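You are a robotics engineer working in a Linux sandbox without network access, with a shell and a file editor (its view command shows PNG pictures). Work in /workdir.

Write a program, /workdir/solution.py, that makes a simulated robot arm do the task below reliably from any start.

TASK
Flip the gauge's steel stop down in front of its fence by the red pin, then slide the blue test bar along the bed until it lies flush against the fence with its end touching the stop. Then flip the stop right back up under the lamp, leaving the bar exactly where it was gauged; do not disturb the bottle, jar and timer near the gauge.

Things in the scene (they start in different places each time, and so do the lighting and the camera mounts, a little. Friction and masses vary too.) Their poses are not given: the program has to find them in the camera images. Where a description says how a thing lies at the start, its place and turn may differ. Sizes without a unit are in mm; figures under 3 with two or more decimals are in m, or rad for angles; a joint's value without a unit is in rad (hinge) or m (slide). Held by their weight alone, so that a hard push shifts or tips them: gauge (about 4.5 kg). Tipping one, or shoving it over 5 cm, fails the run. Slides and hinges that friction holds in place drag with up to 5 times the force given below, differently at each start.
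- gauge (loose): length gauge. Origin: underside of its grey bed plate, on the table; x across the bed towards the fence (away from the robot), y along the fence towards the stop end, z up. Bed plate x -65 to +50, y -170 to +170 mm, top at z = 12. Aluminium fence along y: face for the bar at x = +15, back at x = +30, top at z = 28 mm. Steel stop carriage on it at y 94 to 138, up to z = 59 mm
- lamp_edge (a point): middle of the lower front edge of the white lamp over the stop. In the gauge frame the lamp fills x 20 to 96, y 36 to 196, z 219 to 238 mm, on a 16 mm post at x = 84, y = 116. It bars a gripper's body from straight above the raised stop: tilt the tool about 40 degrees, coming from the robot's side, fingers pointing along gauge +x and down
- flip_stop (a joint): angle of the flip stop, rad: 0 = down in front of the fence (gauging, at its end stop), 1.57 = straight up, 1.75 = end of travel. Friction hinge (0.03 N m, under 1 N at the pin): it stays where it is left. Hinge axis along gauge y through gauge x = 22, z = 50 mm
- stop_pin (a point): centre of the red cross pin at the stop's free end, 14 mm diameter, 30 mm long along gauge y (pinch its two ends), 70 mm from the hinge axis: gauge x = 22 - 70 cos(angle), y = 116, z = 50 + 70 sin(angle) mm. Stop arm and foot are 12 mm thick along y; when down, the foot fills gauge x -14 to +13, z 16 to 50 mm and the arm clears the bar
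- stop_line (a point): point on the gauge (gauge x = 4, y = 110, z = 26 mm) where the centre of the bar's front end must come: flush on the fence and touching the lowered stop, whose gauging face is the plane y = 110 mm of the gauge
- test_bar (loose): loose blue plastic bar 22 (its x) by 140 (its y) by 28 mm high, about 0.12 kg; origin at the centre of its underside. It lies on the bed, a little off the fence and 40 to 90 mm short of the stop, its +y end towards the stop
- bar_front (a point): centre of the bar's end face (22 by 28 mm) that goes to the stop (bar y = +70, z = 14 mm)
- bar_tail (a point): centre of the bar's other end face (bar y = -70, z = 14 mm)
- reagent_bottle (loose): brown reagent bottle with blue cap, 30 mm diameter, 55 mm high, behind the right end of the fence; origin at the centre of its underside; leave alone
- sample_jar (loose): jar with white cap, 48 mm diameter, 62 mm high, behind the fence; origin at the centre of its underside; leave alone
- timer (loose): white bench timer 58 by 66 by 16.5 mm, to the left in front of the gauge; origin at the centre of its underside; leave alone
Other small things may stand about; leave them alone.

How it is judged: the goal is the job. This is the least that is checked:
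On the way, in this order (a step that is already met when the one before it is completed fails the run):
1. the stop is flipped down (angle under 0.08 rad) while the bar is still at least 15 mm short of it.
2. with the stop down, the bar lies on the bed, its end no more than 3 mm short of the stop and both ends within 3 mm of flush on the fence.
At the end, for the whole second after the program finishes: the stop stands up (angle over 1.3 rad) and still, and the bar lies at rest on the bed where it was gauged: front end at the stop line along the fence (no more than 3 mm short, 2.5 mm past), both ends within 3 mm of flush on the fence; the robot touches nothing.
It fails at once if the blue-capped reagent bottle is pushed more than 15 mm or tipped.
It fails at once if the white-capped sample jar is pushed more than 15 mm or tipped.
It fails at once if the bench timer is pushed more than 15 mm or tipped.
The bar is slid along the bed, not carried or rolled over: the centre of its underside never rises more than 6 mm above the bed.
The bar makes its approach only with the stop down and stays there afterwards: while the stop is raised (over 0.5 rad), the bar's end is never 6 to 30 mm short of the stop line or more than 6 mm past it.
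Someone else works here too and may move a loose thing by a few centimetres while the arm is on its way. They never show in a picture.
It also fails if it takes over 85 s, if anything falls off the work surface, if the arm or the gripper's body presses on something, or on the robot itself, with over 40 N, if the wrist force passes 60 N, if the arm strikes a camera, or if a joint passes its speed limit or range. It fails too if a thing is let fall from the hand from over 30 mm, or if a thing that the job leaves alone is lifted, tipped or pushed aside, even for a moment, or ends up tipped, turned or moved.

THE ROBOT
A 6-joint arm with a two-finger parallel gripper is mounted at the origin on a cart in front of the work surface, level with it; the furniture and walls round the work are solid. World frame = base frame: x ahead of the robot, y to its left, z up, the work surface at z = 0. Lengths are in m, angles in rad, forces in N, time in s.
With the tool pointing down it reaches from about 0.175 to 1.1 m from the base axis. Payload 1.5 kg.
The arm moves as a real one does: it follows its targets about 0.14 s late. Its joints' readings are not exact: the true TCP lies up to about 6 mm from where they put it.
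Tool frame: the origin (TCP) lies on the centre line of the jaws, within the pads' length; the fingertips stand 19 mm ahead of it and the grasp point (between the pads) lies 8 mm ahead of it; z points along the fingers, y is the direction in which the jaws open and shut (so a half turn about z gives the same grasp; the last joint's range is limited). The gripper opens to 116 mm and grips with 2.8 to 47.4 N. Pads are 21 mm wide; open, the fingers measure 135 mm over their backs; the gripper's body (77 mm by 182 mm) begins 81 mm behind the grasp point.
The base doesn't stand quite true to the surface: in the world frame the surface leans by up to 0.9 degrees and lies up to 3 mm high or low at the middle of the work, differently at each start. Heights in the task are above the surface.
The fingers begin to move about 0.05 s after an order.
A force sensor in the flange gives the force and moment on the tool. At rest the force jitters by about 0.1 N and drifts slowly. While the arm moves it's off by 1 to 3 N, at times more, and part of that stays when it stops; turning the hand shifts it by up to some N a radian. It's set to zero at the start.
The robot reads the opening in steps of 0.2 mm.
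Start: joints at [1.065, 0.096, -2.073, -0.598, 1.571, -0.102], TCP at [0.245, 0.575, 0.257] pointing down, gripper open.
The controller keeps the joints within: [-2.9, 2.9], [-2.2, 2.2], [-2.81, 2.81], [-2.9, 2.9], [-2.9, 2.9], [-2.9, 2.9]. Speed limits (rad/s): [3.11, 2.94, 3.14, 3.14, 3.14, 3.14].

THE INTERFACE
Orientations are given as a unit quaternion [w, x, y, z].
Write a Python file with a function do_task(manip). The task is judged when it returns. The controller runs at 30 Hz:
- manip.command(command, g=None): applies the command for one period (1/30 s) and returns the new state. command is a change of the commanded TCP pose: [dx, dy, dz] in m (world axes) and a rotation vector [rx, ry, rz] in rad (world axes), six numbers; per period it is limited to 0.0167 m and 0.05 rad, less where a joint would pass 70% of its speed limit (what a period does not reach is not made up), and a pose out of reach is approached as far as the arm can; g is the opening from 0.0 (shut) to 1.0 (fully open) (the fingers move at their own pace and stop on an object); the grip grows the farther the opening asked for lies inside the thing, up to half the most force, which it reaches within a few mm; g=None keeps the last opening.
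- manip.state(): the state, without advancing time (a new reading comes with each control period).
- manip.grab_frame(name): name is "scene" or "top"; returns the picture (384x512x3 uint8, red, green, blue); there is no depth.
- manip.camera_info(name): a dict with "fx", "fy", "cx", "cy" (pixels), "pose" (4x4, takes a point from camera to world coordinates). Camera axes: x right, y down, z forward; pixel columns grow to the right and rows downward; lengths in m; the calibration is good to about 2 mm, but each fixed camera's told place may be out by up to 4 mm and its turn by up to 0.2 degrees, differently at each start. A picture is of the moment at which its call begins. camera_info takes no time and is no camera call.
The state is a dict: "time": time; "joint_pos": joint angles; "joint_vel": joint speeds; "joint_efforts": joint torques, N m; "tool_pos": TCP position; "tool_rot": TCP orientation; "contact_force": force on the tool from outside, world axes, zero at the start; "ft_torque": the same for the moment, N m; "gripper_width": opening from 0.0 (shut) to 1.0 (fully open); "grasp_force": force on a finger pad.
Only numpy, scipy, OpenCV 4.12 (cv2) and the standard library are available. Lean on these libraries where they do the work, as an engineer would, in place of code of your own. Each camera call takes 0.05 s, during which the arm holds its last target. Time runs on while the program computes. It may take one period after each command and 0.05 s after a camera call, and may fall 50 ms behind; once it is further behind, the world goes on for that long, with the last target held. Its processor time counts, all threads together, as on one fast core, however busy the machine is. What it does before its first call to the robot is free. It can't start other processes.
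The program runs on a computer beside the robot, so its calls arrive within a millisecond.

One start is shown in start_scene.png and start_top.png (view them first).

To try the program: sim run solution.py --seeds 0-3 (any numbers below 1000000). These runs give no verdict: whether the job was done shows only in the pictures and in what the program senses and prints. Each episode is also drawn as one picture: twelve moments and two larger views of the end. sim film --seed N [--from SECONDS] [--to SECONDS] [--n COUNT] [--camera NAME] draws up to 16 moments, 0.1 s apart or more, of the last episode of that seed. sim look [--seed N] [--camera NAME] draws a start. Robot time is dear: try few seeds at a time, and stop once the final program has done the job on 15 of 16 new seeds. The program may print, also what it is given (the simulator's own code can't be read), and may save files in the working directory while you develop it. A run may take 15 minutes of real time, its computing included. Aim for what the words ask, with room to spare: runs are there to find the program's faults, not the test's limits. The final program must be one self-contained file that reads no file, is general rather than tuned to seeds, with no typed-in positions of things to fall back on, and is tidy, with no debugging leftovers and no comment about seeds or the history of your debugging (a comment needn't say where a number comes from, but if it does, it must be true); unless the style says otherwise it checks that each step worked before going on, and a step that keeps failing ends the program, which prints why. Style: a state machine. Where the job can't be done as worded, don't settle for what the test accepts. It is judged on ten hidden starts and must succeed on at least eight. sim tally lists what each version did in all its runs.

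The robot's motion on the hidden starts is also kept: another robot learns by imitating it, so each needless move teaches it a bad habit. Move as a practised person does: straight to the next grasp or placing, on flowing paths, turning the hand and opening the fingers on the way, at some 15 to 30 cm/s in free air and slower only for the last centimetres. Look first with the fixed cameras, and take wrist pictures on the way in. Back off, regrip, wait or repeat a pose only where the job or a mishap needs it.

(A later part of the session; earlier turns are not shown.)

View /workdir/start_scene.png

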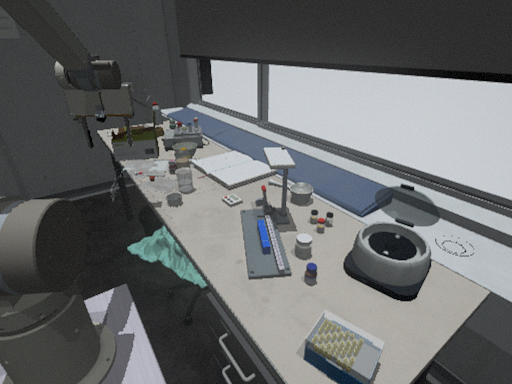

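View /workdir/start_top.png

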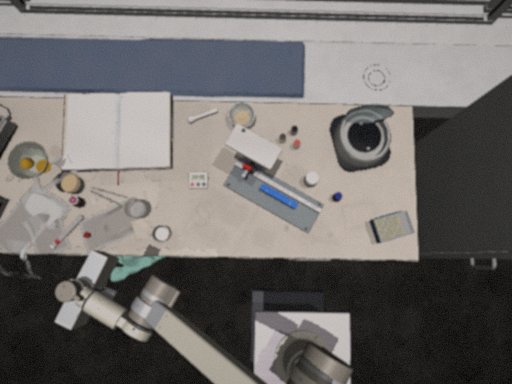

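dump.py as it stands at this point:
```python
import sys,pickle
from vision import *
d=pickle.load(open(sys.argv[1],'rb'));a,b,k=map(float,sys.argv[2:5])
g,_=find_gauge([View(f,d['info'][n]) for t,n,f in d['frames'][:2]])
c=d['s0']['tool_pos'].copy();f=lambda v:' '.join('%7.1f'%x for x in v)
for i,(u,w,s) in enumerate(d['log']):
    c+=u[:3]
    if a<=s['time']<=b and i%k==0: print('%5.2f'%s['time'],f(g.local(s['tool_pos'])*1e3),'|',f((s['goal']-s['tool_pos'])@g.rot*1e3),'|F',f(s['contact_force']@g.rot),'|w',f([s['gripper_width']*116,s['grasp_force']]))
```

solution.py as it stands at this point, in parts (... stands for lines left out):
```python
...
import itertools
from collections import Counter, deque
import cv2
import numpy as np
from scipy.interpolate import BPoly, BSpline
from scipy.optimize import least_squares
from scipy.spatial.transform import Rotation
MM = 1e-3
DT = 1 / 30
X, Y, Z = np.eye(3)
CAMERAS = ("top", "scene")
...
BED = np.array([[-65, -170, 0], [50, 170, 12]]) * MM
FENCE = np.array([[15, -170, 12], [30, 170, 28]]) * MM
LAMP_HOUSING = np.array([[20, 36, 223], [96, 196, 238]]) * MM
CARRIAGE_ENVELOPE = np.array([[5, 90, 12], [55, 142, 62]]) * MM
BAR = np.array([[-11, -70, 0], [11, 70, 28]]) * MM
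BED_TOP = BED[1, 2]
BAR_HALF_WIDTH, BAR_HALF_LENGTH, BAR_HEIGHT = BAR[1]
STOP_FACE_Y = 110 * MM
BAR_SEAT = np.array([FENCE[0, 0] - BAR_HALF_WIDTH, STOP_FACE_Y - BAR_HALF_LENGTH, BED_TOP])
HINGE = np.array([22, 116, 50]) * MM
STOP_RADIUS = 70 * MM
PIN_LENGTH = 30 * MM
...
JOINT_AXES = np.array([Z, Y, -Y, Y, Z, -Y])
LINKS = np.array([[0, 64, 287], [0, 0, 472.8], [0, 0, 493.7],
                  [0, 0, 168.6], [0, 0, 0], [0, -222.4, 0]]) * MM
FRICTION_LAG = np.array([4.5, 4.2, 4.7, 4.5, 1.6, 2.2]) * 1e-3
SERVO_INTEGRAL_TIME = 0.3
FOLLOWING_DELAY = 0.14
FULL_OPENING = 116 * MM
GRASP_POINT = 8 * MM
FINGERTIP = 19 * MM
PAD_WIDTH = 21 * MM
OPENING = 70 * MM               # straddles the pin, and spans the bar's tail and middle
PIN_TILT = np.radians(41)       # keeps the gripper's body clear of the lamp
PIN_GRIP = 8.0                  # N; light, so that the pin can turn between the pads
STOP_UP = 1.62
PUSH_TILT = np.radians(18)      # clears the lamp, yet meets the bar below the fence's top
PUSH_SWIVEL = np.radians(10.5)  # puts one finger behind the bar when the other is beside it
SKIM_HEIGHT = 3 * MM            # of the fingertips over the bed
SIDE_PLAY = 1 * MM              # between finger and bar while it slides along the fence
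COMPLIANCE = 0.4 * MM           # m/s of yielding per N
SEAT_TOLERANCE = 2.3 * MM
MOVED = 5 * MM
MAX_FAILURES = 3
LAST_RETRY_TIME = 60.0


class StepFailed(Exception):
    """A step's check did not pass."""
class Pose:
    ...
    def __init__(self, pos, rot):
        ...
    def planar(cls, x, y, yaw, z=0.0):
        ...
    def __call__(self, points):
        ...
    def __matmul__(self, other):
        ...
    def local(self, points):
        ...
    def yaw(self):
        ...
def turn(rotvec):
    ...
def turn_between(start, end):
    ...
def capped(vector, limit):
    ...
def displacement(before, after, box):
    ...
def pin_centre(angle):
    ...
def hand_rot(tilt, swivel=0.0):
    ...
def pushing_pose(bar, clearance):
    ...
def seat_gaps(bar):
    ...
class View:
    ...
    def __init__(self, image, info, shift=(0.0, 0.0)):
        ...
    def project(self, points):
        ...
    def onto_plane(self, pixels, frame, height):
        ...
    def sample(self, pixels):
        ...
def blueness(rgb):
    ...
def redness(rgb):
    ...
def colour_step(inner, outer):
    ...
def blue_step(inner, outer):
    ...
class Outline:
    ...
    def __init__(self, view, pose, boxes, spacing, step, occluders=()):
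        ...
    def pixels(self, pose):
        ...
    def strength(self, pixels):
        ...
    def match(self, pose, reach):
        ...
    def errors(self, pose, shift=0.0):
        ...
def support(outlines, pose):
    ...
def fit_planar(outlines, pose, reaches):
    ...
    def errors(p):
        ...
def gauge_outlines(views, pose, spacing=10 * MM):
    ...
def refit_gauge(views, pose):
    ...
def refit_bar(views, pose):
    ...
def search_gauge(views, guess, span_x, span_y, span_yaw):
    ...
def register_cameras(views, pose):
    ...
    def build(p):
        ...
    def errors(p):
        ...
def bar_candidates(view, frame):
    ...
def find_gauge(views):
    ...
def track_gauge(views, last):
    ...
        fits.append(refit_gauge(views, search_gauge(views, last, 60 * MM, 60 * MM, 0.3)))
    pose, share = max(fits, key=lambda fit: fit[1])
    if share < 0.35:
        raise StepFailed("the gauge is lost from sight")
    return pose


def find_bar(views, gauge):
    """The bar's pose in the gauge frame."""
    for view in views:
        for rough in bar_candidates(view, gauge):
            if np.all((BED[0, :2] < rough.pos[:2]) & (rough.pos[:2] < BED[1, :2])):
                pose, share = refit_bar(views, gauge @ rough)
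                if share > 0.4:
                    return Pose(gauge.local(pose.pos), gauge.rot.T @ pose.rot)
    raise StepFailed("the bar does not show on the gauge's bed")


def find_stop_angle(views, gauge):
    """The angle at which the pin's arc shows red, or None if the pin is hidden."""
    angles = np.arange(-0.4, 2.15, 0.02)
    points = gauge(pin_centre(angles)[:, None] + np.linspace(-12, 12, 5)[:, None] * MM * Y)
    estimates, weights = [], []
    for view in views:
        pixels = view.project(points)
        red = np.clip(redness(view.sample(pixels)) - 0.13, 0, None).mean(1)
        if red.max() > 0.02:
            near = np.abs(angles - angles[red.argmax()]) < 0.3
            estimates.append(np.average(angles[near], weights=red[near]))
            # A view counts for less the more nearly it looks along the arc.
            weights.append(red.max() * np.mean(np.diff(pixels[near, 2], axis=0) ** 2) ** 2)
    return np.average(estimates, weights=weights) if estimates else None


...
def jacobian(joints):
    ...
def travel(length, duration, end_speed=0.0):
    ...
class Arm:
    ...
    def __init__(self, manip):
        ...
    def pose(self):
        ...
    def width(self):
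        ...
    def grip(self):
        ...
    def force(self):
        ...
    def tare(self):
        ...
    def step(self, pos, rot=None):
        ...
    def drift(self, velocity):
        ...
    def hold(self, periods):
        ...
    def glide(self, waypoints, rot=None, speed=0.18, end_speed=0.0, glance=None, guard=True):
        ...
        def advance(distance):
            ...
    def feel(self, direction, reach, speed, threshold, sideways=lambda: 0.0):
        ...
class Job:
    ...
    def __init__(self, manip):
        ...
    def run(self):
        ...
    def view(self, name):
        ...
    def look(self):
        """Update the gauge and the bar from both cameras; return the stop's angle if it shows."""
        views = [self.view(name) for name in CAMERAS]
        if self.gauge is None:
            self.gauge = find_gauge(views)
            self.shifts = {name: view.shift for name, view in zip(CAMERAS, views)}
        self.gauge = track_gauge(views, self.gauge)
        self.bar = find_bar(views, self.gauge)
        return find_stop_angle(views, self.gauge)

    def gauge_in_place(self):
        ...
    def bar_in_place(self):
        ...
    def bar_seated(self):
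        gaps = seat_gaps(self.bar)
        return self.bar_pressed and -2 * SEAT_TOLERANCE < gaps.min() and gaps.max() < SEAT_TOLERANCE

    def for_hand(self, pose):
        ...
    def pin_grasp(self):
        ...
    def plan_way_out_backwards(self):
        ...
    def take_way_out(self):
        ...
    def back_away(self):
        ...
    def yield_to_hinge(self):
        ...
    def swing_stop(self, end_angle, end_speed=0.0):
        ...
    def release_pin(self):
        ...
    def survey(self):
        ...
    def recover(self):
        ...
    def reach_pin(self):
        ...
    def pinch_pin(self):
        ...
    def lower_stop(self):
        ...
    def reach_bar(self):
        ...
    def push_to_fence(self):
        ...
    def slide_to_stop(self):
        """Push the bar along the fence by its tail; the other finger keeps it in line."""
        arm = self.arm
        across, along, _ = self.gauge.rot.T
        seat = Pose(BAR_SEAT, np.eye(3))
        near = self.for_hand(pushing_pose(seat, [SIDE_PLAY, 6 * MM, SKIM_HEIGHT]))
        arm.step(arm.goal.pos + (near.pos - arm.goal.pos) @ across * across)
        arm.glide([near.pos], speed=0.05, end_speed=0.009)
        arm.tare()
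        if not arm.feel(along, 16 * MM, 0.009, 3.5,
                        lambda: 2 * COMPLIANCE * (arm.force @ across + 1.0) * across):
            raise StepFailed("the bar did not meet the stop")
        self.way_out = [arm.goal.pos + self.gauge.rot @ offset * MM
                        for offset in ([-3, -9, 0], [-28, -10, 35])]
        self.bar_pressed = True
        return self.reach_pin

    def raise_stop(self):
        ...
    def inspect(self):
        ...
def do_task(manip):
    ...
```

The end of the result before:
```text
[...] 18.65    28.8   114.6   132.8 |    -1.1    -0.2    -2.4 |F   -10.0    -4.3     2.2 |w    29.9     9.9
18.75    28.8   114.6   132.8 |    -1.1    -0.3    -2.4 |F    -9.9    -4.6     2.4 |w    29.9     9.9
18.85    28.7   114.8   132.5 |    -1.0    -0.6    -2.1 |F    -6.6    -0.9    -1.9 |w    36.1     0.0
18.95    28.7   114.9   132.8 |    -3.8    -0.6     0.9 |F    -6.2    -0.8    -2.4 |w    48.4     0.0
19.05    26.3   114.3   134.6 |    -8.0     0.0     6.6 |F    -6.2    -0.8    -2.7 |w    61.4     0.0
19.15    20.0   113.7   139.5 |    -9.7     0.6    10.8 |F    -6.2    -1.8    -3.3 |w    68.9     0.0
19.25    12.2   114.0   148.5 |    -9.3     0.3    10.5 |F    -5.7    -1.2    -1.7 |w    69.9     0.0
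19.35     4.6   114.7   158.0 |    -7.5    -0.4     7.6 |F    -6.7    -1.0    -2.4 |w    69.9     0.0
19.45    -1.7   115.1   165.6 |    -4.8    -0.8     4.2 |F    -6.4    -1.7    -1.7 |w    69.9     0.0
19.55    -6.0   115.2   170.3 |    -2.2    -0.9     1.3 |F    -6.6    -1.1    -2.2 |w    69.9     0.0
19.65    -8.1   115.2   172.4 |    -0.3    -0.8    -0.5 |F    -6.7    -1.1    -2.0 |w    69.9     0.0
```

```bash
cd /workdir; cat > chk.py <<'E'
import sys,pickle
from solution import *
T=[]
for fn in sys.argv[1:]:
    d=pickle.load(open(fn,'rb'));F=d['frames']
    vs=[View(f,d['info'][n]) for t,n,f in F[:2]];g=find_gauge(vs)
    tops=[View(f,d['info'][n],vs[0].shift) for t,n,f in F if n=='top']
    ys=np.arange(-.19,.19,.0005);xs=np.arange(.06,-.08,-.0005)
    def rect(v,z): return v.sample(v.project(g(np.stack([*np.meshgrid(xs,ys,indexing='ij'),np.full((len(xs),len(ys)),z)],-1))))
    def ends(p,c):
        i=np.where(p>(np.percentile(p[p>p.max()*.6],60)+np.percentile(p,20))/2)[0];return np.round([c[i[0]]*1e3,c[i[-1]]*1e3,(c[i[0]]+c[i[-1]])*500],1)
    r=rect(tops[-3],.052);b=rect(tops[-1],.04)
    print(fn,'pin',ends((r[...,0]-r[...,1])[np.abs(xs+.048)<.004].mean(0),ys),'bar',ends((b[...,2]-b[...,0])[np.abs(xs-.004)<.006].mean(0),ys),[v.shift.round(1) for v in vs])
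    row=[]
    for v in (tops[-3],tops[-1]):
        im=rect(v,.04).astype(np.uint8).copy();cv2.rectangle(im,(int((-.03+.19)/.0005),90),(600,134),(255,255,0),1);row.append(im)
    T.append(np.hstack(row))
cv2.imwrite('chk.png',np.vstack(T)[...,::-1])
E
python3 chk.py data/r_0.34339.pkl data/r_0.38069.pkl data/r_0.36087.pkl; python3 dump.py data/r_0.34339.pkl 13.4 13.9 2
```

View /workdir/chk.png

```text
data/r_0.34339.pkl pin [105.5 134.  119.8] bar [-26.5  86.   29.8] [array([ 0.2, -0.8]), array([-0.6,  0.2])]
data/r_0.38069.pkl pin [101.5 131.5 116.5] bar [-30.   80.5  25.3] [array([-0.5,  0.7]), array([0.7, 0.3])]
data/r_0.36087.pkl pin [101.5 131.  116.3] bar [-30. 106.  38.] [array([ 0.1, -0.3]), array([-0.3, -0.5])]
13.45   -11.7     3.7    38.9 |     0.1     0.8    -0.7 |F    -2.0    -2.9    -0.2 |w    69.9     0.2
13.52   -11.7     4.3    38.9 |     0.1     0.8    -0.7 |F    -1.9    -2.6    -0.2 |w    69.9     0.2
13.58   -11.6     5.0    38.9 |     0.1     0.8    -0.7 |F    -1.8    -2.9    -0.3 |w    69.9     0.2
13.65   -11.6     5.3    38.8 |     0.1     1.0    -0.6 |F    -2.6    -4.3     0.8 |w    70.1     1.2
13.72   -11.6     5.5    38.7 |     0.1     1.5    -0.5 |F    -2.6    -6.5     2.4 |w    70.1     2.2
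13.78   -11.6     5.5    38.7 |    -0.1    -0.4    -0.5 |F    -2.8    -7.3     2.9 |w    70.1     2.7
13.85   -11.6     5.5    38.7 |    -2.1    -3.9     0.7 |F    -3.3    -6.8     3.2 |w    70.1     2.3
```

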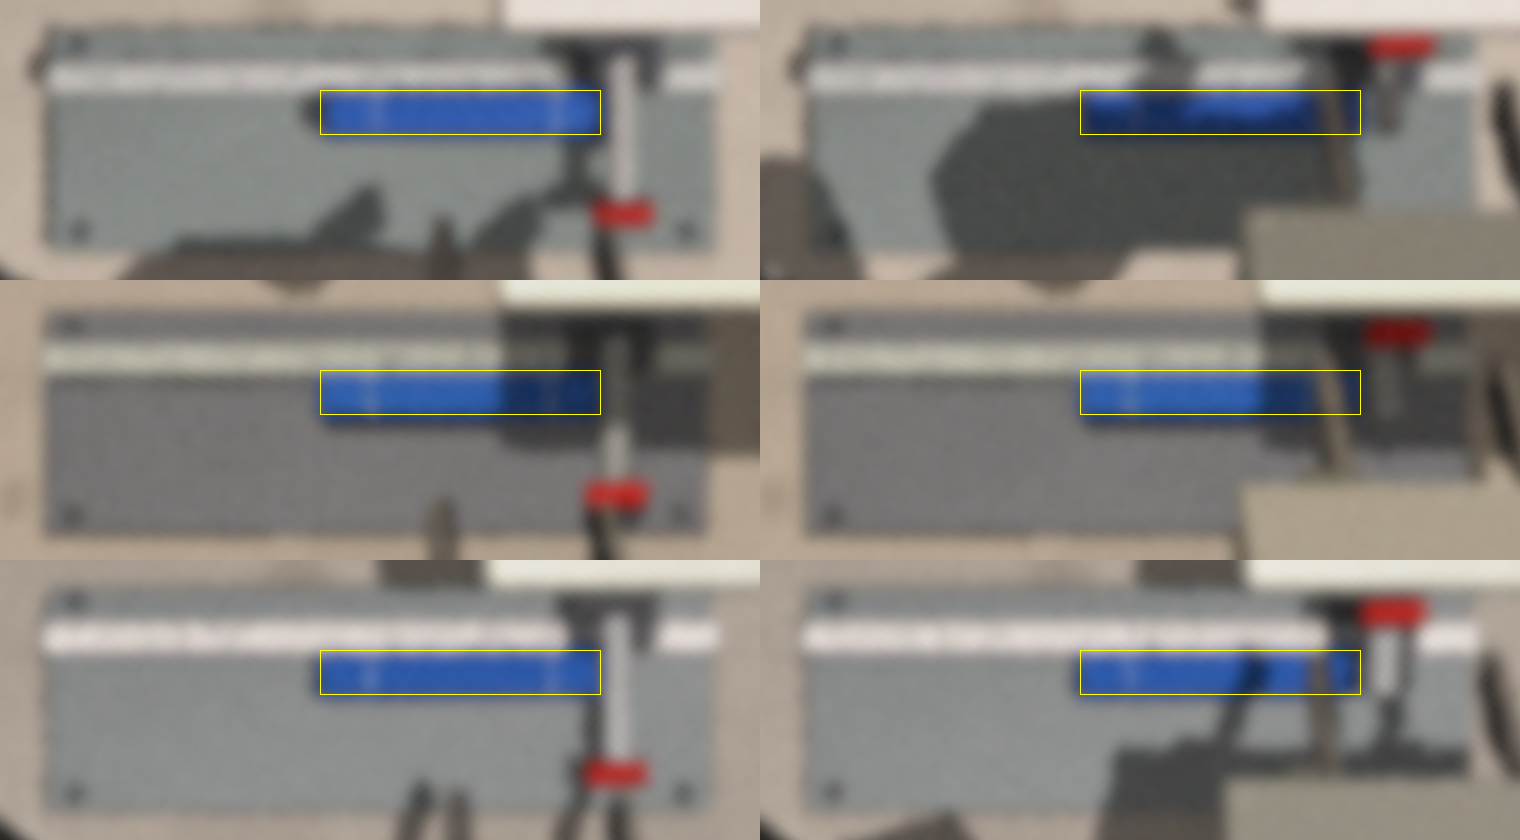

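```bash
cd /workdir; cat > e5.py <<'E'
exec(open('ed.py').read())
rep("SEAT_TOLERANCE = 2.3 * MM\n","SEAT_TOLERANCE = np.array([5.5, 2.5, 2.5]) * MM  # of the seen gaps; touch sets the true ones\n")
rep("""        gaps = seat_gaps(self.bar)
        return self.bar_pressed and -2 * SEAT_TOLERANCE < gaps.min() and gaps.max() < SEAT_TOLERANCE""","        return self.bar_pressed and np.all(np.abs(seat_gaps(self.bar)) < SEAT_TOLERANCE)")
between("def find_bar(","def find_stop_angle",'''def find_bar(views, gauge, last):
    """The bar's pose in the gauge frame; its last pose helps when a finger cuts across it."""
    guesses = itertools.chain(*(bar_candidates(view, gauge) for view in views),
                              [last] if last else [])
    for guess in guesses:
        if np.all((BED[0, :2] < guess.pos[:2]) & (guess.pos[:2] < BED[1, :2])):
            pose, share = refit_bar(views, gauge @ guess)
            if share > 0.35:
                return Pose(gauge.local(pose.pos), gauge.rot.T @ pose.rot)
    raise StepFailed("the bar does not show on the gauge's bed")


''')
rep("find_bar(views, self.gauge)","find_bar(views, self.gauge, self.bar)")
rep("        self.bar_pressed = True\n","        self.bar, self.bar_pressed = seat, True\n")
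save()
E
python3 e5.py; cat solution.py tracer.py harness.py > dev.py; sim run dev.py --seeds 3-8
```

```text
seed 3: ran (32.29 s, 0.09 s of it while the program computed)
  peaks (forces smoothed over 0.04 s; joint_speed as a share of its limit): {'wrist_N': 10.28, 'joint_speed': 0.29}
  printed:
       look 0.0 [562.8, 111.4, -0.6] -26.45 gaps [68.3  8.8 15.4] ang 1.41
       look 3.3 [562.9, 110.8, -0.6] -26.68 gaps [67.6  9.4 15.5] ang 1.41
    reach_pin 0.2-3.4  [0. 0. 0.]
    pinch_pin 3.4-5.0 F 3.3 [0. 3. 0.]
       look 7.2 [561.8, 110.2, -0.6] -26.26 gaps [67.4  8.6 15.5] ang 0.09
    lower_stop 5.0-7.3 F 11.4 [0. 3. 0.]
    reach_bar 7.3-10.1  [0. 3. 0.]
    push_to_fence 10.1-12.0 F 6.8 [5.3 3.  0. ]
    slide_to_stop 12.0-14.5 F 6.5 [5.3 3.  0. ]
       look 16.1 [561.6, 109.8, -0.6] -26.21 gaps [-1.4 -2.6  0.3] ang 0.13
    reach_pin 14.5-16.2  [5.3 3.  0. ]
    Retrying after reach_pin: the bar does not lie against fence and stop.
    recover 16.2-17.2 F 2.0 [5.3 3.  0. ]
       look 17.2 [561.7, 110.4, -0.6] -26.13 gaps [-0.9 -2.8  0.4] ang 0.03
    reach_bar 17.3-19.7  [5.3 3.  1.5]
    push_to_fence 19.7-20.9 F 5.1 [5.5 3.  1.5]
    slide_to_stop 20.9-22.1 F 5.9 [5.5 3.  1.5]
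       look 23.7 [561.7, 110.0, -0.6] -26.19 gaps [-0.8 -2.7  0.4] ang 0.14
    reach_pin 22.1-23.8  [5.5 3.  1.5]
    Retrying after reach_pin: the bar does not lie against fence and stop.
    recover 23.8-24.8 F 4.4 [5.5 3.  1.5]
       look 24.8 [561.7, 110.1, -0.6] -26.13 gaps [-0.7 -2.9  0.3] ang 0.03
    reach_bar 24.9-27.4  [5.5 3.  1.5]
    push_to_fence 27.4-28.5 F 7.1 [5.5 3.  1.5]
    slide_to_stop 28.5-29.8 F 6.3 [5.5 3.  1.5]
    reach_pin 29.8-30.0  [5.5 3.  1.5]
    Giving up in reach_pin: the hand touched something on its way.
    /workdir/data/r_0.34096.pkl
seed 4: ran (33.13 s, 0.08 s of it while the program computed)
  peaks (forces smoothed over 0.04 s; joint_speed as a share of its limit): {'wrist_N': 15.71, 'joint_speed': 0.29}
  printed:
       look 0.0 [544.0, 109.7, 0.5] -27.8 gaps [73.1  3.6  5.2] ang 1.56
       look 3.3 [544.0, 109.1, 0.5] -27.95 gaps [72.6  4.1  5.2] ang 1.55
    reach_pin 0.2-3.4  [0. 0. 0.]
    pinch_pin 3.4-5.0 F 5.2 [0.  0.8 0. ]
       look 7.3 [543.8, 109.7, 0.5] -27.67 gaps [73.3  3.6  5.2] ang 0.03
    lower_stop 5.0-7.4 F 12.1 [0.  0.8 0. ]
    reach_bar 7.4-9.9  [0.  0.8 5.5]
    push_to_fence 9.9-11.9 F 6.6 [8.5 0.8 5.5]
    slide_to_stop 11.9-14.2 F 5.9 [8.5 0.8 5.5]
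       look 15.9 [544.4, 109.6, 0.5] -27.83 gaps [ 2.2 -2.6  0.3] ang 0.09
    reach_pin 14.2-16.0  [8.5 0.8 5.5]
    Retrying after reach_pin: the bar does not lie against fence and stop.
    recover 16.0-17.0 F 2.7 [8.5 0.8 5.5]
       look 17.0 [544.1, 109.5, 0.5] -27.69 gaps [ 2.1 -3.1  0.3] ang 0.03
    reach_bar 17.1-19.6  [8.5 0.8 5.7]
    push_to_fence 19.6-20.7 F 6.0 [8.2 0.8 5.7]
    slide_to_stop 20.7-21.7 F 5.8 [8.2 0.8 5.7]
       look 23.3 [544.4, 109.8, 0.5] -27.78 gaps [ 2.2 -2.7  0.1] ang 0.1
    reach_pin 21.7-23.4  [8.2 0.8 5.7]
    Retrying after reach_pin: the bar does not lie against fence and stop.
    recover 23.4-24.4 F 3.1 [8.2 0.8 5.7]
       look 24.4 [544.1, 109.6, 0.5] -27.7 gaps [ 2.  -3.1  0. ] ang 0.03
    reach_bar 24.5-27.0  [8.2 0.8 5.7]
    push_to_fence 27.0-28.1 F 6.2 [8.3 0.8 5.7]
    slide_to_stop 28.1-29.1 F 6.2 [8.3 0.8 5.7]
       look 30.8 [544.3, 109.8, 0.5] -27.76 gaps [ 2.6 -2.8  0.2] ang 0.1
    reach_pin 29.1-30.9  [8.3 0.8 5.7]
    Giving up in reach_pin: the bar does not lie against fence and stop.
    /workdir/data/r_0.37724.pkl
seed 5: ran (20.83 s, 0.08 s of it while the program computed)
  peaks (forces smoothed over 0.04 s; joint_speed as a share of its limit): {'wrist_N': 13.51, 'joint_speed': 0.32}
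  printed:
       look 0.0 [515.4, 124.5, -0.4] -33.06 gaps [47.   7.1  5.3] ang 1.51
       look 3.2 [515.6, 124.6, -0.4] -33.13 gaps [47.   7.2  5.4] ang 1.51
    reach_pin 0.2-3.3  [0. 0. 0.]
    pinch_pin 3.3-4.9 F 6.8 [ 0.  -0.1  0. ]
       look 7.1 [515.0, 124.2, -0.4] -32.98 gaps [46.7  7.   5.3] ang 0.07
    lower_stop 4.9-7.2 F 14.0 [ 0.  -0.1  0. ]
    reach_bar 7.2-9.9  [ 0.  -0.1  1.5]
    push_to_fence 9.9-11.6 F 4.4 [ 4.5 -0.1  1.5]
    slide_to_stop 11.6-13.7 F 6.5 [ 4.5 -0.1  1.5]
       look 15.3 [515.2, 124.4, -0.4] -32.98 gaps [-0.1 -0.6  0.2] ang 0.11
    reach_pin 13.7-15.4  [ 4.5 -0.1  1.5]
    pinch_pin 15.4-16.5 F 3.7 [4.5 1.5 1.5]
    raise_stop 16.5-19.4 F 9.3 [4.5 1.5 1.5]
       look 19.4 [515.2, 124.1, -0.4] -33.1 gaps [-0.1 -0.3  0.3] ang 1.63
    Done: stop at 1.63 rad; bar -0.1 mm short of the stop line, -0.3 and 0.3 mm off the fence.
    /workdir/data/r_0.33873.pkl
seed 6: ran (20.32 s, 0.13 s of it while the program computed)
  peaks (forces smoothed over 0.04 s; joint_speed as a share of its limit): {'wrist_N': 15.5, 'joint_speed': 0.35}
  printed:
       look 0.0 [540.9, 217.2, 0.9] -30.22 gaps [56.9  4.2  6.8] ang 1.6
       look 3.0 [540.9, 216.1, 0.9] -30.47 gaps [56.2  5.   7. ] ang 1.59
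    reach_pin 0.2-3.1  [0. 0. 0.]
    pinch_pin 3.1-4.6 F 6.2 [0.  1.3 0. ]
       look 7.0 [540.4, 216.5, 0.9] -30.2 gaps [56.5  4.2  7.2] ang 0.06
    lower_stop 4.6-7.1 F 12.8 [0.  1.3 0. ]
    reach_bar 7.1-9.6  [0.  1.3 4.9]
    push_to_fence 9.6-11.1 F 6.2 [3.3 1.3 4.9]
    slide_to_stop 11.1-13.2 F 6.6 [3.3 1.3 4.9]
       look 14.8 [540.5, 216.3, 0.9] -30.31 gaps [-2.4 -0.7  1. ] ang 0.12
    reach_pin 13.2-14.9  [3.3 1.3 4.9]
    pinch_pin 14.9-15.9 F 5.6 [3.3 1.5 4.9]
    raise_stop 15.9-18.9 F 8.2 [3.3 1.5 4.9]
       look 18.9 [539.8, 216.0, 0.9] -29.9 gaps [-3.5 -0.1  0.3] ang 1.59
    Done: stop at 1.59 rad; bar -3.5 mm short of the stop line, -0.1 and 0.3 mm off the fence.
    /workdir/data/r_0.36272.pkl
seed 7: ran (28.57 s, 0.19 s of it while the program computed)
  peaks (forces smoothed over 0.04 s; joint_speed as a share of its limit): {'wrist_N': 13.48, 'joint_speed': 0.31}
  printed:
       look 0.0 [545.4, 166.6, -0.1] -28.43 gaps [58.4  3.6  6.5] ang 1.66
       look 3.2 [545.0, 165.5, -0.1] -28.6 gaps [56.8  4.3  6.3] ang 1.66
    reach_pin 0.2-3.3  [0. 0. 0.]
    pinch_pin 3.3-5.0 F 7.8 [0.  0.3 0. ]
       look 7.5 [545.4, 166.7, -0.1] -28.46 gaps [58.7  3.7  6.5] ang 0.07
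    lower_stop 5.0-7.6 F 14.5 [0.  0.3 0. ]
    reach_bar 7.6-10.1  [0.  0.3 3.9]
    push_to_fence 10.1-11.8 F 5.9 [5.2 0.3 3.9]
    slide_to_stop 11.8-14.0 F 7.1 [5.2 0.3 3.9]
       look 15.7 [545.1, 165.9, -0.1] -28.4 gaps [-2.1 -3.1  0.1] ang 0.14
    reach_pin 14.0-15.8  [5.2 0.3 3.9]
    Retrying after reach_pin: the bar does not lie against fence and stop.
    recover 15.8-16.8 F 1.9 [5.2 0.3 3.9]
       look 16.8 [545.4, 166.4, -0.1] -28.43 gaps [-1.4 -3.   0.1] ang 0.05
    reach_bar 16.9-19.3  [5.2 0.3 5.1]
    push_to_fence 19.3-20.4 F 7.1 [5.2 0.3 5.1]
    slide_to_stop 20.4-21.5 F 6.4 [5.2 0.3 5.1]
       look 23.2 [545.1, 166.0, -0.1] -28.31 gaps [ 1.5 -2.3  1. ] ang 0.15
    reach_pin 21.5-23.3  [5.2 0.3 5.1]
    pinch_pin 23.3-24.2 F 4.1 [5.2 1.7 5.1]
    raise_stop 24.2-27.1 F 9.6 [5.2 1.7 5.1]
       look 27.1 [544.9, 165.4, -0.1] -28.45 gaps [ 0.1 -1.4  0.9] ang 1.61
    Done: stop at 1.61 rad; bar 0.1 mm short of the stop line, -1.4 and 0.9 mm off the fence.
    /workdir/data/r_0.35445.pkl
seed 8: ran (26.96 s, 0.19 s of it while the program computed)
  peaks (forces smoothed over 0.04 s; joint_speed as a share of its limit): {'wrist_N': 14.29, 'joint_speed': 0.29}
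  printed:
       look 0.0 [585.8, 76.3, 0.1] -30.0 gaps [58.9  9.7 10.1] ang 1.45
       look 3.7 [586.6, 76.2, 0.1] -30.39 gaps [58.4 11.1 10.2] ang 1.44
    reach_pin 0.2-3.8  [0. 0. 0.]
    pinch_pin 3.8-5.2 F 2.7 [0.  0.5 0. ]
       look 7.1 [585.4, 76.2, 0.1] -29.82 gaps [58.7 10.2 10. ] ang 0.09
    lower_stop 5.2-7.2 F 12.2 [0.  0.5 0. ]
    reach_bar 7.2-9.9  [0.  0.5 2.5]
    push_to_fence 9.9-11.5 F 6.2 [4.1 0.5 2.5]
    slide_to_stop 11.5-13.7 F 6.4 [4.1 0.5 2.5]
       look 15.4 [585.4, 76.4, 0.1] -29.67 gaps [ 0.5 -2.1  0.8] ang 0.12
    reach_pin 13.7-15.5  [4.1 0.5 2.5]
    pinch_pin 15.5-16.4 F 3.5 [4.1 1.2 2.5]
    raise_stop 16.4-19.4 F 9.4 [4.1 1.2 2.5]
       look 19.4 [585.3, 76.9, 0.1] -29.49 gaps [ 0.6 -3.1  0.5] ang 1.66
    Retrying after inspect: the bar has left its gauged place.
       look 19.5 [585.4, 76.5, 0.1] -29.72 gaps [ 0.3 -1.6  0.9] ang 1.64
       look 20.4 [585.5, 76.5, 0.1] -29.75 gaps [-0.2 -6.4  1.1] ang 1.64
    reach_pin 19.6-20.5  [4.1 1.2 2.5]
    Retrying after reach_pin: the bar does not lie against fence and stop.
    recover 20.5-21.5 F 1.5 [4.1 1.2 2.5]
       look 21.5 [585.4, 76.8, 0.1] -29.57 gaps [ 0.6 -2.7  0.6] ang 1.65
       look 22.5 [585.6, 76.5, 0.1] -29.77 gaps [ 0.6 -2.7  0.6] ang EXC
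    reach_pin 21.6-22.6  [4.1 1.2 2.5]
    Retrying after reach_pin: the bar does not show on the gauge's bed.
    recover 22.6-23.6 F 2.1 [4.1 1.2 2.5]
       look 23.6 [585.4, 77.1, 0.1] -29.46 gaps [ 0.8 -2.4  0.5] ang 1.66
       look 24.5 [585.7, 76.7, 0.1] -29.78 gaps [ 0.  -7.6  1.2] ang 1.64
    reach_pin 23.7-24.6  [4.1 1.2 2.5]
    Giving up in reach_pin: the bar lies in the way of the stop.
    /workdir/data/r_0.34486.pkl
seed 3 drawn, picture: /workdir/pics/film_22_3.png
seed 4 drawn, picture: /workdir/pics/film_22_4.png
seed 5 drawn, picture: /workdir/pics/film_22_5.png
seed 6 drawn, picture: /workdir/pics/film_22_6.png
seed 7 drawn, picture: /workdir/pics/film_22_7.png
seed 8 drawn, picture: /workdir/pics/film_22_8.png
6 run
```

```bash
cd /workdir; python3 dump.py data/r_0.34096.pkl 29.6 30.2 1; cat > tv3.py <<'E'
import solution as S,pickle,glob
from solution import *
np.set_printoptions(linewidth=200,suppress=True)
V={'diff':S.blue_step,
'chroma':lambda a,b:blueness(a)-blueness(b),
'cap.4':lambda a,b:np.clip(blueness(a),.05,.4)-np.clip(blueness(b),.05,.4),
'cap.35':lambda a,b:np.clip(blueness(a),.1,.35)-np.clip(blueness(b),.1,.35)}
for fn in sorted(glob.glob('data/r_*.pkl')):
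    d=pickle.load(open(fn,'rb'));F=d['frames']
    vs=[View(f,d['info'][n]) for t,n,f in F[:2]];g=find_gauge(vs);print(fn)
    P=[i for i in range(len(F)) if F[i][1]=='scene']
    for i in (P[0],P[2],P[3],P[-1]):
        w=[View(F[i-1+k][2],d['info'][CAMERAS[k]],vs[k].shift) for k in(0,1)];g2=track_gauge(w,g);o=''
        for k,f in V.items():
            S.blue_step=f
            try:
                b=find_bar(w,g2,Pose(BAR_SEAT,np.eye(3)));o+=' | %5.1f %5.1f %5.1f'%tuple(seat_gaps(b)*1e3)+' %.2f'%refit_bar(w,g2@b)[1]
            except StepFailed:o+=' | fail'
        print('%5.1f'%F[i][0],'%.2f'%refit_gauge(w,g2)[1],o)
E
python3 tv3.py
```

```text
29.62   -11.2     4.5    38.1 |     1.5     1.1    -0.4 |F    -2.7    -4.7     1.1 |w    69.9     1.8
29.66   -11.2     4.7    38.1 |     1.5     1.1    -0.3 |F    -3.1    -5.0     1.5 |w    69.9     1.9
29.69   -11.2     4.9    38.0 |     1.5     1.2    -0.2 |F    -4.0    -6.2     2.9 |w    69.9     2.7
29.73   -11.2     5.1    37.9 |     1.5     1.4    -0.2 |F    -5.6    -7.7     4.4 |w    69.9     3.6
29.76   -11.2     5.2    37.9 |     1.5     0.0    -0.1 |F    -5.5    -8.3     4.9 |w    69.9     4.1
29.79   -11.2     5.2    37.9 |     1.3    -0.5    -0.1 |F    -5.5    -8.2     4.6 |w    69.9     4.1
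29.82   -11.2     5.2    37.9 |     0.6    -2.0     0.1 |F    -5.6    -8.2     4.8 |w    69.9     4.1
29.86   -11.1     5.1    37.9 |    -0.7    -4.1     1.1 |F    -6.6    -6.3     4.8 |w    69.9     4.2
29.89   -11.1     4.9    37.9 |    -2.8    -5.8     3.1 |F    -3.9    -1.2     1.6 |w    69.9     2.8
29.93   -11.4     4.4    38.3 |    -5.2    -6.9     5.7 |F     0.1    -1.3    -1.8 |w    69.9     1.2
29.96   -11.8     3.6    39.5 |    -7.9    -7.2     8.4 |F     0.9    -1.2    -0.1 |w    69.9     0.1
29.99   -12.4     2.1    41.8 |   -10.7    -6.3    10.7 |F     1.6    -1.3     0.1 |w    69.9     0.0
30.02   -13.8     0.3    44.6 |     1.4     1.8    -2.8 |F     1.0    -1.4     1.0 |w    69.9     0.0
30.06   -16.2    -1.0    46.7 |     3.8     3.1    -4.8 |F    -0.4    -1.1     1.5 |w    69.9     0.0
30.09   -17.4    -1.9    47.3 |     5.0     4.0    -5.5 |F    -0.3    -3.0     0.4 |w    69.9     0.0
30.12   -17.2    -1.7    47.4 |     4.9     3.8    -5.5 |F     1.0    -2.2     0.4 |w    69.9     0.0
30.16   -16.9    -1.1    46.8 |     4.5     3.2    -4.9 |F     0.9    -1.9     0.9 |w    69.9     0.0
30.19   -16.0    -0.4    46.0 |     3.7     2.5    -4.2 |F     1.0    -1.6     0.3 |w    69.9     0.0
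data/r_0.33873.pkl
  0.1 0.81  |  47.0   7.1   5.3 1.00 |  46.8   7.5   5.4 0.97 |  46.6   7.6   5.3 1.00 |  45.9   7.2   5.6 0.92
  7.2 0.76  |  46.7   7.1   5.3 1.00 |  46.3   7.1   5.8 1.00 |  46.2   7.6   5.3 1.00 |  45.6   7.0   5.8 0.92
 15.4 0.72  |  -0.2  -0.6   0.1 1.00 |  -0.3  -1.1   1.4 0.78 |  -0.6  -0.7   1.3 0.94 |  -1.2  -0.8   1.3 0.78
 19.5 0.67  |  -0.0  -0.3   0.4 0.92 |  -0.4  -0.7   1.6 0.83 |  -0.3   0.1   1.2 0.89 |  -0.7  -0.8   1.9 0.78
data/r_0.34096.pkl
  0.1 0.75  |  68.3   8.8  15.4 0.87 |  68.3   9.2  15.7 0.93 |  67.7  10.5  14.8 1.00 |  67.3   9.3  15.7 0.86
  7.2 0.69  |  67.4   8.5  15.5 0.87 |  66.8   9.2  15.7 0.92 |  66.5  10.4  14.8 0.92 |  66.2   9.2  15.7 0.69
 16.2 0.68  |  -1.4  -2.6   0.3 0.78 |  -1.5  -2.5   1.8 0.74 |  -2.2  -1.8   0.5 0.91 |  -3.0  -2.7   1.6 0.75
 24.8 0.73  |  -0.7  -2.8   0.3 0.74 |  -0.9  -2.7   1.3 0.75 |  -1.4  -2.0   0.5 0.91 |  -2.0  -2.9   1.5 0.75
data/r_0.34339.pkl
  0.1 0.79  |  50.8   6.2  11.2 0.82 |  51.4   6.0  10.8 0.94 |  51.6   6.0  11.3 0.97 |  51.4   6.6  11.3 0.97
  7.0 0.77  |  50.9   6.6  11.3 0.82 |  51.3   6.4  10.9 0.96 |  51.8   6.3  11.3 0.97 |  51.0   7.0  11.3 0.97
 15.4 0.69  |  -3.5   0.4   0.9 0.86 |  -3.2   0.5   1.2 0.94 |  -2.2   0.5   2.3 0.94 |  -3.2   0.4   1.9 0.92
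 19.6 0.75  |  -3.2   0.5   0.6 0.82 |  -2.9   0.3   1.1 0.86 |  -1.6   0.0   2.3 0.92 |  -2.7   0.2   1.6 0.86
data/r_0.34486.pkl
  0.1 0.72  |  58.9   9.7  10.1 0.76 |  58.7   9.4   9.6 0.66 |  57.9   8.7   9.9 0.68 |  57.9   7.9  11.0 0.57
  7.2 0.70  |  58.8  10.0  10.0 0.77 |  58.4   9.6   9.5 0.68 |  57.8   9.1   9.7 0.73 |  57.5   8.1  10.7 0.58
 15.4 0.68  |   0.6  -2.1   0.7 0.71 |   0.5  -2.4   0.7 0.62 |   0.0  -2.4   0.5 0.71 |  -1.0  -3.7   1.9 0.54
 24.6 0.65  |  -0.0  -7.8   1.2 0.29 |  -0.4  -2.2   0.8 0.48 |  -0.9  -3.0   0.8 0.46 |  -1.9  -4.2   2.0 0.37
data/r_0.35445.pkl
  0.1 0.77  |  58.4   3.6   6.5 0.95 |  58.1   4.5   6.2 0.92 |  57.9   5.0   6.2 1.00 |  57.8   4.1   6.7 1.00
  7.5 0.73  |  58.9   3.7   6.5 0.95 |  58.6   4.6   6.3 0.89 |  58.2   5.2   6.1 1.00 |  58.0   4.3   6.6 1.00
 15.7 0.64  |  -2.2  -3.2   0.1 0.88 |  -2.3  -2.6   0.8 0.88 |  -2.4  -2.1   0.5 0.98 |  -2.4  -3.1   1.4 0.87
 27.2 0.64  |   0.0  -1.6   0.9 0.85 |   0.0  -1.2   1.7 0.85 |   0.2  -0.8   1.4 0.93 |   0.6  -2.0   2.4 0.78
data/r_0.36087.pkl
  0.1 0.86  |  43.6   8.4   6.0 0.86 |  43.7   8.3   6.0 0.86 |  43.3   8.1   6.3 0.86 |  43.2   8.7   6.0 0.78
  7.0 0.83  |  42.9   8.6   6.1 0.86 |  43.3   8.7   6.1 0.86 |  43.1   8.3   6.4 0.86 |  42.6   9.0   6.0 0.78
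 14.1 0.86  |  -2.2   0.5   1.8 0.86 |  -2.2   0.3   2.2 0.88 |  -2.1   0.9   2.7 0.94 |  -2.9   0.5   2.1 0.79
 18.4 0.82  |  -1.8   0.6   1.8 0.78 |  -1.9   1.0   2.0 0.79 |  -1.8   0.3   2.9 0.86 |  -2.5   1.3   1.7 0.72
data/r_0.36272.pkl
  0.1 0.74  |  56.9   4.2   6.8 0.94 |  57.0   4.2   7.2 0.94 |  57.4   4.3   7.3 0.89 |  56.7   4.3   7.8 0.75
  7.0 0.72  |  56.5   4.2   7.2 1.00 |  57.4   4.4   7.3 0.94 |  57.3   4.7   7.2 0.94 |  56.2   4.6   7.7 0.75
 14.8 0.71  |  -2.8  -0.7   1.0 1.00 |  -2.3  -0.8   2.0 0.94 |  -2.2  -0.8   2.2 1.00 |  -3.1  -0.8   2.4 0.78
 18.9 0.74  |  -3.6  -0.1   0.3 0.81 |  -3.4   0.2   1.3 0.81 |  -3.2   0.7   1.3 0.75 |  -4.3  -0.2   2.0 0.74
data/r_0.37724.pkl
  0.1 0.71  |  73.1   3.6   5.2 0.87 |  73.1   4.1   5.5 0.75 |  72.9   4.7   5.4 0.78 |  73.0   3.9   6.0 0.69
  7.4 0.63  |  73.3   3.6   5.2 0.86 |  73.0   4.0   5.6 0.78 |  72.9   5.1   5.3 0.81 |  73.1   4.1   6.0 0.69
 15.9 0.60  |   2.2  -2.7   0.3 0.85 |   2.2  -2.2   0.9 0.89 |   1.8  -1.2   0.5 0.94 |   1.1  -2.3   1.4 0.86
 30.8 0.60  |   2.8  -2.8   0.2 0.82 |   2.7  -2.6   1.1 0.92 |   2.2  -1.4   0.6 0.97 |   1.8  -2.4   1.5 0.87
data/r_0.38069.pkl
  0.1 0.85  |  69.0   9.7  11.1 0.80 |  68.6   9.8  11.3 1.00 |  68.7  10.7  11.3 1.00 |  68.3  10.0  11.3 0.97
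  7.2 0.79  |  68.9   9.9  11.1 0.80 |  68.3  10.0  11.6 1.00 |  68.6  10.9  11.5 1.00 |  68.3  10.2  11.3 1.00
 15.8 0.74  |  -0.6  -0.9   0.1 0.81 |  -0.5  -1.1   1.1 0.91 |   0.1  -0.5   0.8 0.92 |  -0.8  -1.4   1.1 0.88
 19.7 0.74  |  -1.4  -0.7  -0.0 0.76 |  -1.6  -0.8   0.9 0.90 |  -0.7  -0.2   0.7 0.89 |  -1.5  -1.2   1.0 0.82
```

```bash
cd /workdir; cat > ov2.py <<'E'
import pickle,sys
from solution import *
T=[]
for fn in sys.argv[1:]:
    d=pickle.load(open(fn,'rb'));F=d['frames']
    vs=[View(f,d['info'][n]) for t,n,f in F[:2]];g=find_gauge(vs)
    i=[i for i in range(len(F)) if F[i][1]=='scene'][3]
    w=[View(F[i-1+k][2],d['info'][CAMERAS[k]],vs[k].shift) for k in(0,1)];g=track_gauge(w,g);b=g@Pose(BAR_SEAT,np.eye(3));col=[]
    for k,v in enumerate(w):
        g1=refit_gauge([v],g)[0];p,s=refit_bar([v],b);print(fn,k,(seat_gaps(Pose(g1.local(p.pos),g1.rot.T@p.rot))*1e3).round(1),s)
        c=v.project(g([0,0,.02])).astype(int)-40
        im=cv2.resize(F[i-1+k][2][c[1]:c[1]+80,c[0]:c[0]+80],None,fx=8,fy=8,interpolation=cv2.INTER_NEAREST)
        for P,cl in((gauge_outlines([v],g)[0].pixels(g),(0,255,0)),(Outline(v,b,[BAR],.007,None).pixels(b),(255,255,0))):
            for p in P: cv2.circle(im,tuple(np.round((p-c+.5)*8-.5).astype(int).tolist()),1,cl,-1)
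        col.append(im)
    T.append(np.vstack(col))
cv2.imwrite('ov.png',np.hstack(T)[...,::-1])
E
python3 ov2.py data/r_0.34486.pkl data/r_0.34096.pkl data/r_0.37724.pkl
```

View /workdir/ov.png

```text
data/r_0.34486.pkl 0 [-0.2 -1.7  1. ] 0.7857142857142857
data/r_0.34486.pkl 1 [ 0.2 -4.   0.5] 0.5
data/r_0.34096.pkl 0 [-1.6 -2.9  0.5] 0.9464285714285714
data/r_0.34096.pkl 1 [-3.4 -1.7  0.4] 0.6428571428571429
data/r_0.37724.pkl 0 [-0.8 -2.6  0.1] 0.9642857142857143
data/r_0.37724.pkl 1 [-0.5 -2.8  0.2] 0.6964285714285714
```

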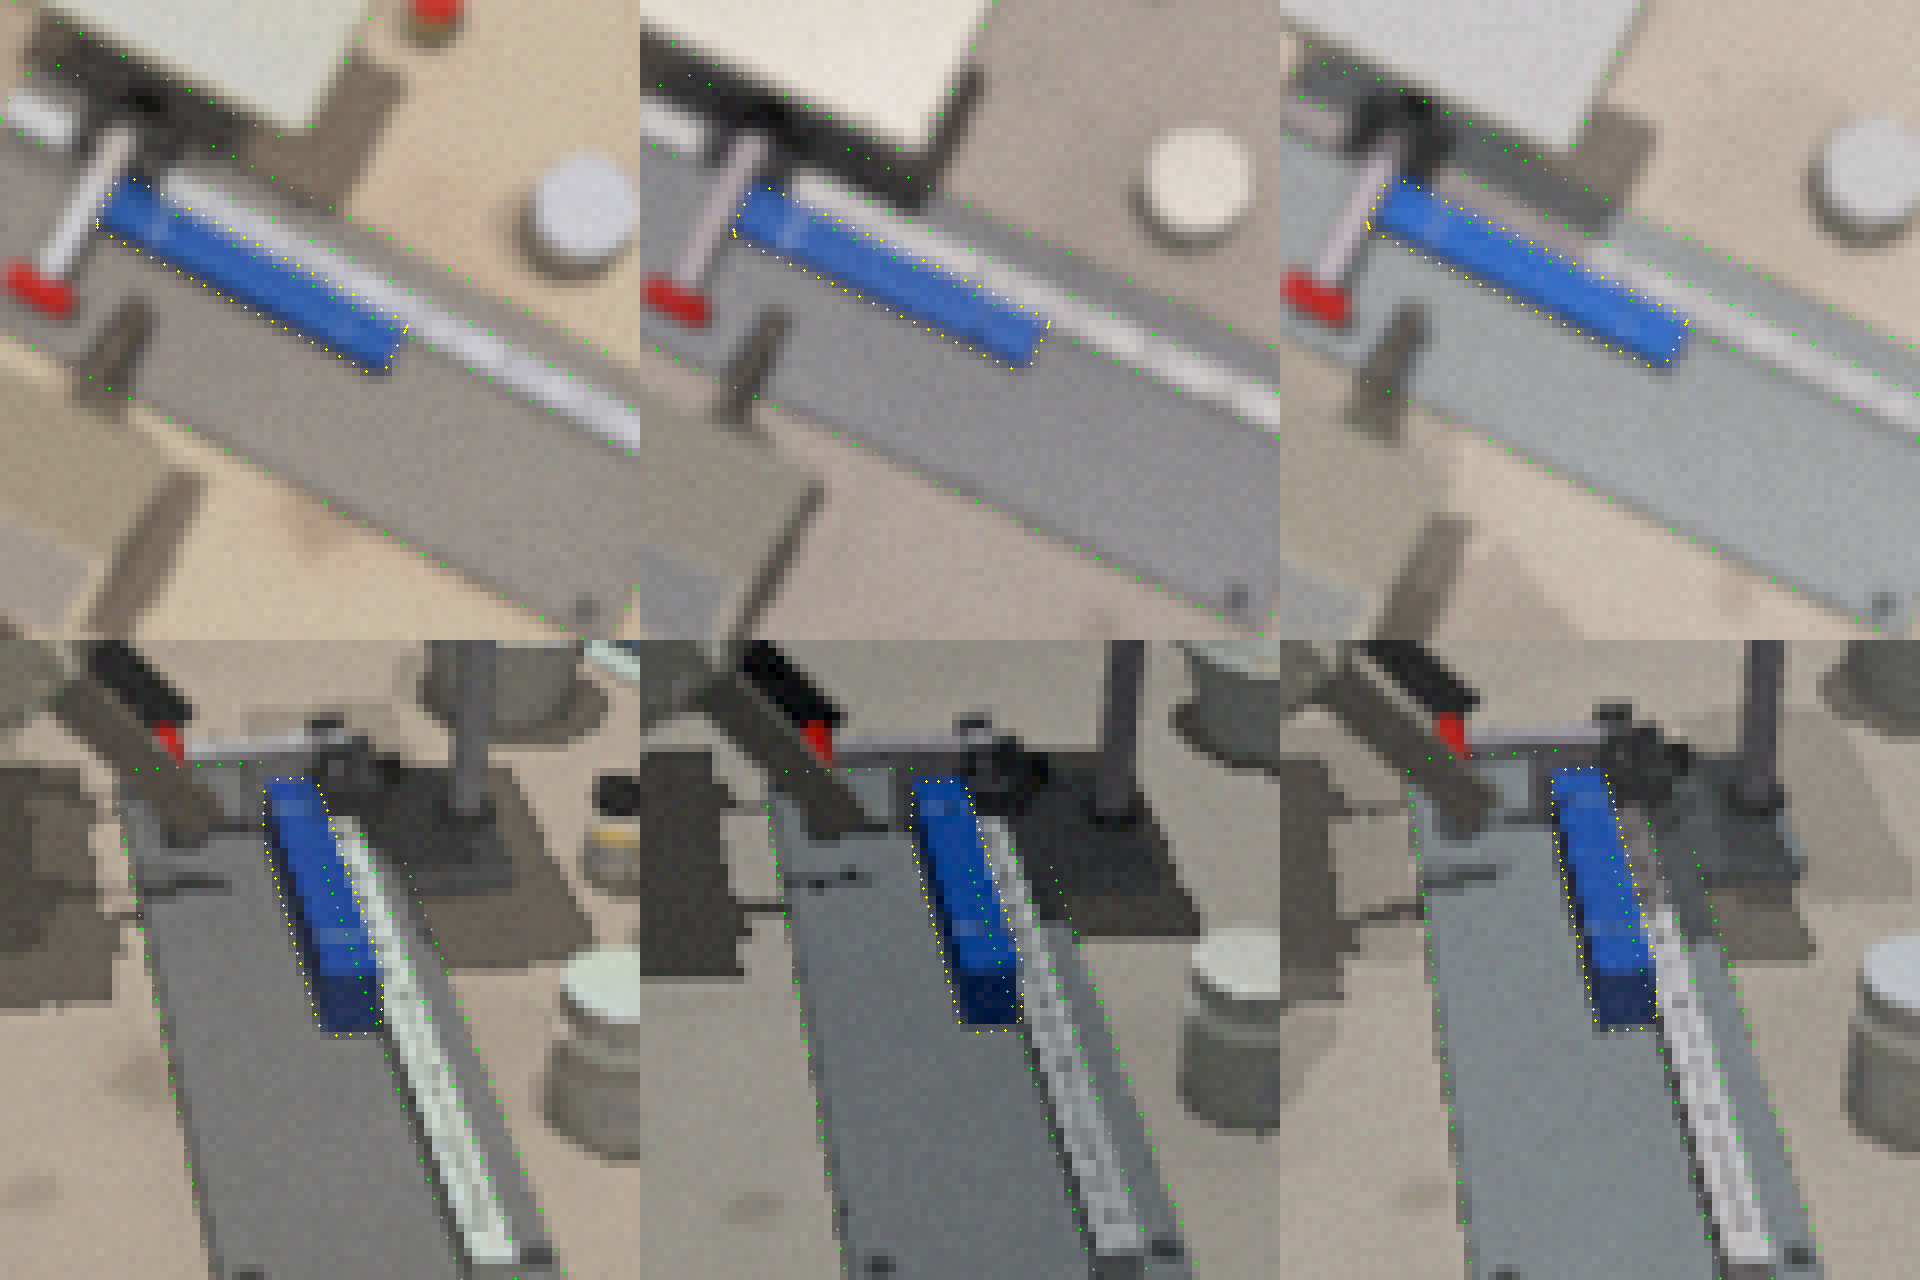

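```bash
cd /workdir; cat > tv4.py <<'E'
import solution as S,pickle,glob
from solution import *
np.set_printoptions(linewidth=220,suppress=True,precision=1)
def top(b): b=b.copy();b[0,2]=b[1,2]-1e-4;return b
log=S.colour_step
lin=lambda a,b:np.linalg.norm(a-b,axis=-1)/150
def signed(a,b): return lin(a,b)
D=[pickle.load(open(fn,'rb')) for fn in sorted(glob.glob('data/r_*.pkl')) if '36087' not in fn]
cap=lambda a,b:np.clip(blueness(a),.05,.4)-np.clip(blueness(b),.05,.4)
S.blue_step=cap
for name,boxes in dict(full=(BED,FENCE,LAMP_HOUSING),ftop=(BED,top(FENCE),LAMP_HOUSING),fltop=(BED,top(FENCE),top(LAMP_HOUSING)),alltop=(top(BED),top(FENCE),top(LAMP_HOUSING))).items():
  for sn,st in(('log',log),('lin',lin)):
    S.gauge_outlines=lambda views,pose,spacing=.01:[Outline(v,pose,boxes,spacing,st,(FENCE,LAMP_HOUSING,CARRIAGE_ENVELOPE)) for v in views]
    R=[]
    for d in D:
        F=d['frames'];vs=[View(f,d['info'][n]) for t,n,f in F[:2]];g=find_gauge(vs)
        i=[i for i in range(len(F)) if F[i][1]=='scene'][3]
        w=[View(F[i-1+k][2],d['info'][CAMERAS[k]],vs[k].shift) for k in(0,1)];g2=track_gauge(w,g)
        R.append([*seat_gaps(find_bar(w,g2,None))*1e3,refit_gauge(w,g2)[1]*100,displacement(g,g2,BED)*1e3])
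    R=np.array(R);print(name,sn,'mean',R.mean(0),'sd',R.std(0),'min',R.min(0),'max',R.max(0))
E
python3 tv4.py
```

```text
full log mean [-1.  -1.1  1.1 68.2  1.1] sd [1.4 0.9 0.7 4.1 0.7] min [-2.4 -2.4  0.5 60.3  0.2] max [ 1.8  0.5  2.3 74.4  2.3]
full lin mean [-1.1 -1.2  1.1 66.   1.1] sd [1.2 1.1 0.8 4.1 0.5] min [-2.7 -2.9  0.3 60.3  0.3] max [ 1.3  1.   2.6 73.1  2. ]
ftop log mean [-0.9 -1.5  0.9 68.   1.1] sd [1.3 1.  0.8 5.4 0.6] min [-2.4 -3.   0.  56.   0.4] max [ 1.5  0.4  2.2 72.   2.3]
ftop lin mean [-1.  -1.4  0.9 66.4  1. ] sd [1.2 1.1 0.8 4.5 0.5] min [-2.6 -3.  -0.  58.7  0.3] max [ 1.2  0.7  2.4 74.7  1.8]
fltop log mean [-1.3 -1.5  0.8 72.7  0.9] sd [1.3 1.1 0.8 5.4 0.6] min [-3.  -3.  -0.  66.2  0.3] max [ 0.9  0.5  2.2 82.9  2.2]
fltop lin mean [-1.3 -1.4  0.9 73.4  1. ] sd [1.2 1.1 0.8 3.5 0.4] min [-3.3 -2.9 -0.  67.6  0.6] max [ 0.7  0.8  2.4 77.5  1.8]
alltop log mean [-2.5 -1.9  0.7 66.1  1. ] sd [1.  1.3 0.9 7.9 0.4] min [-3.6 -3.7 -0.6 58.2  0.3] max [-0.8  0.5  2.2 83.7  2. ]
alltop lin mean [-2.4 -1.7  0.7 66.4  0.9] sd [0.9 1.3 0.9 8.5 0.4] min [-3.9 -3.4 -0.6 58.2  0.2] max [-1.1  0.7  2.3 82.   1.6]
```

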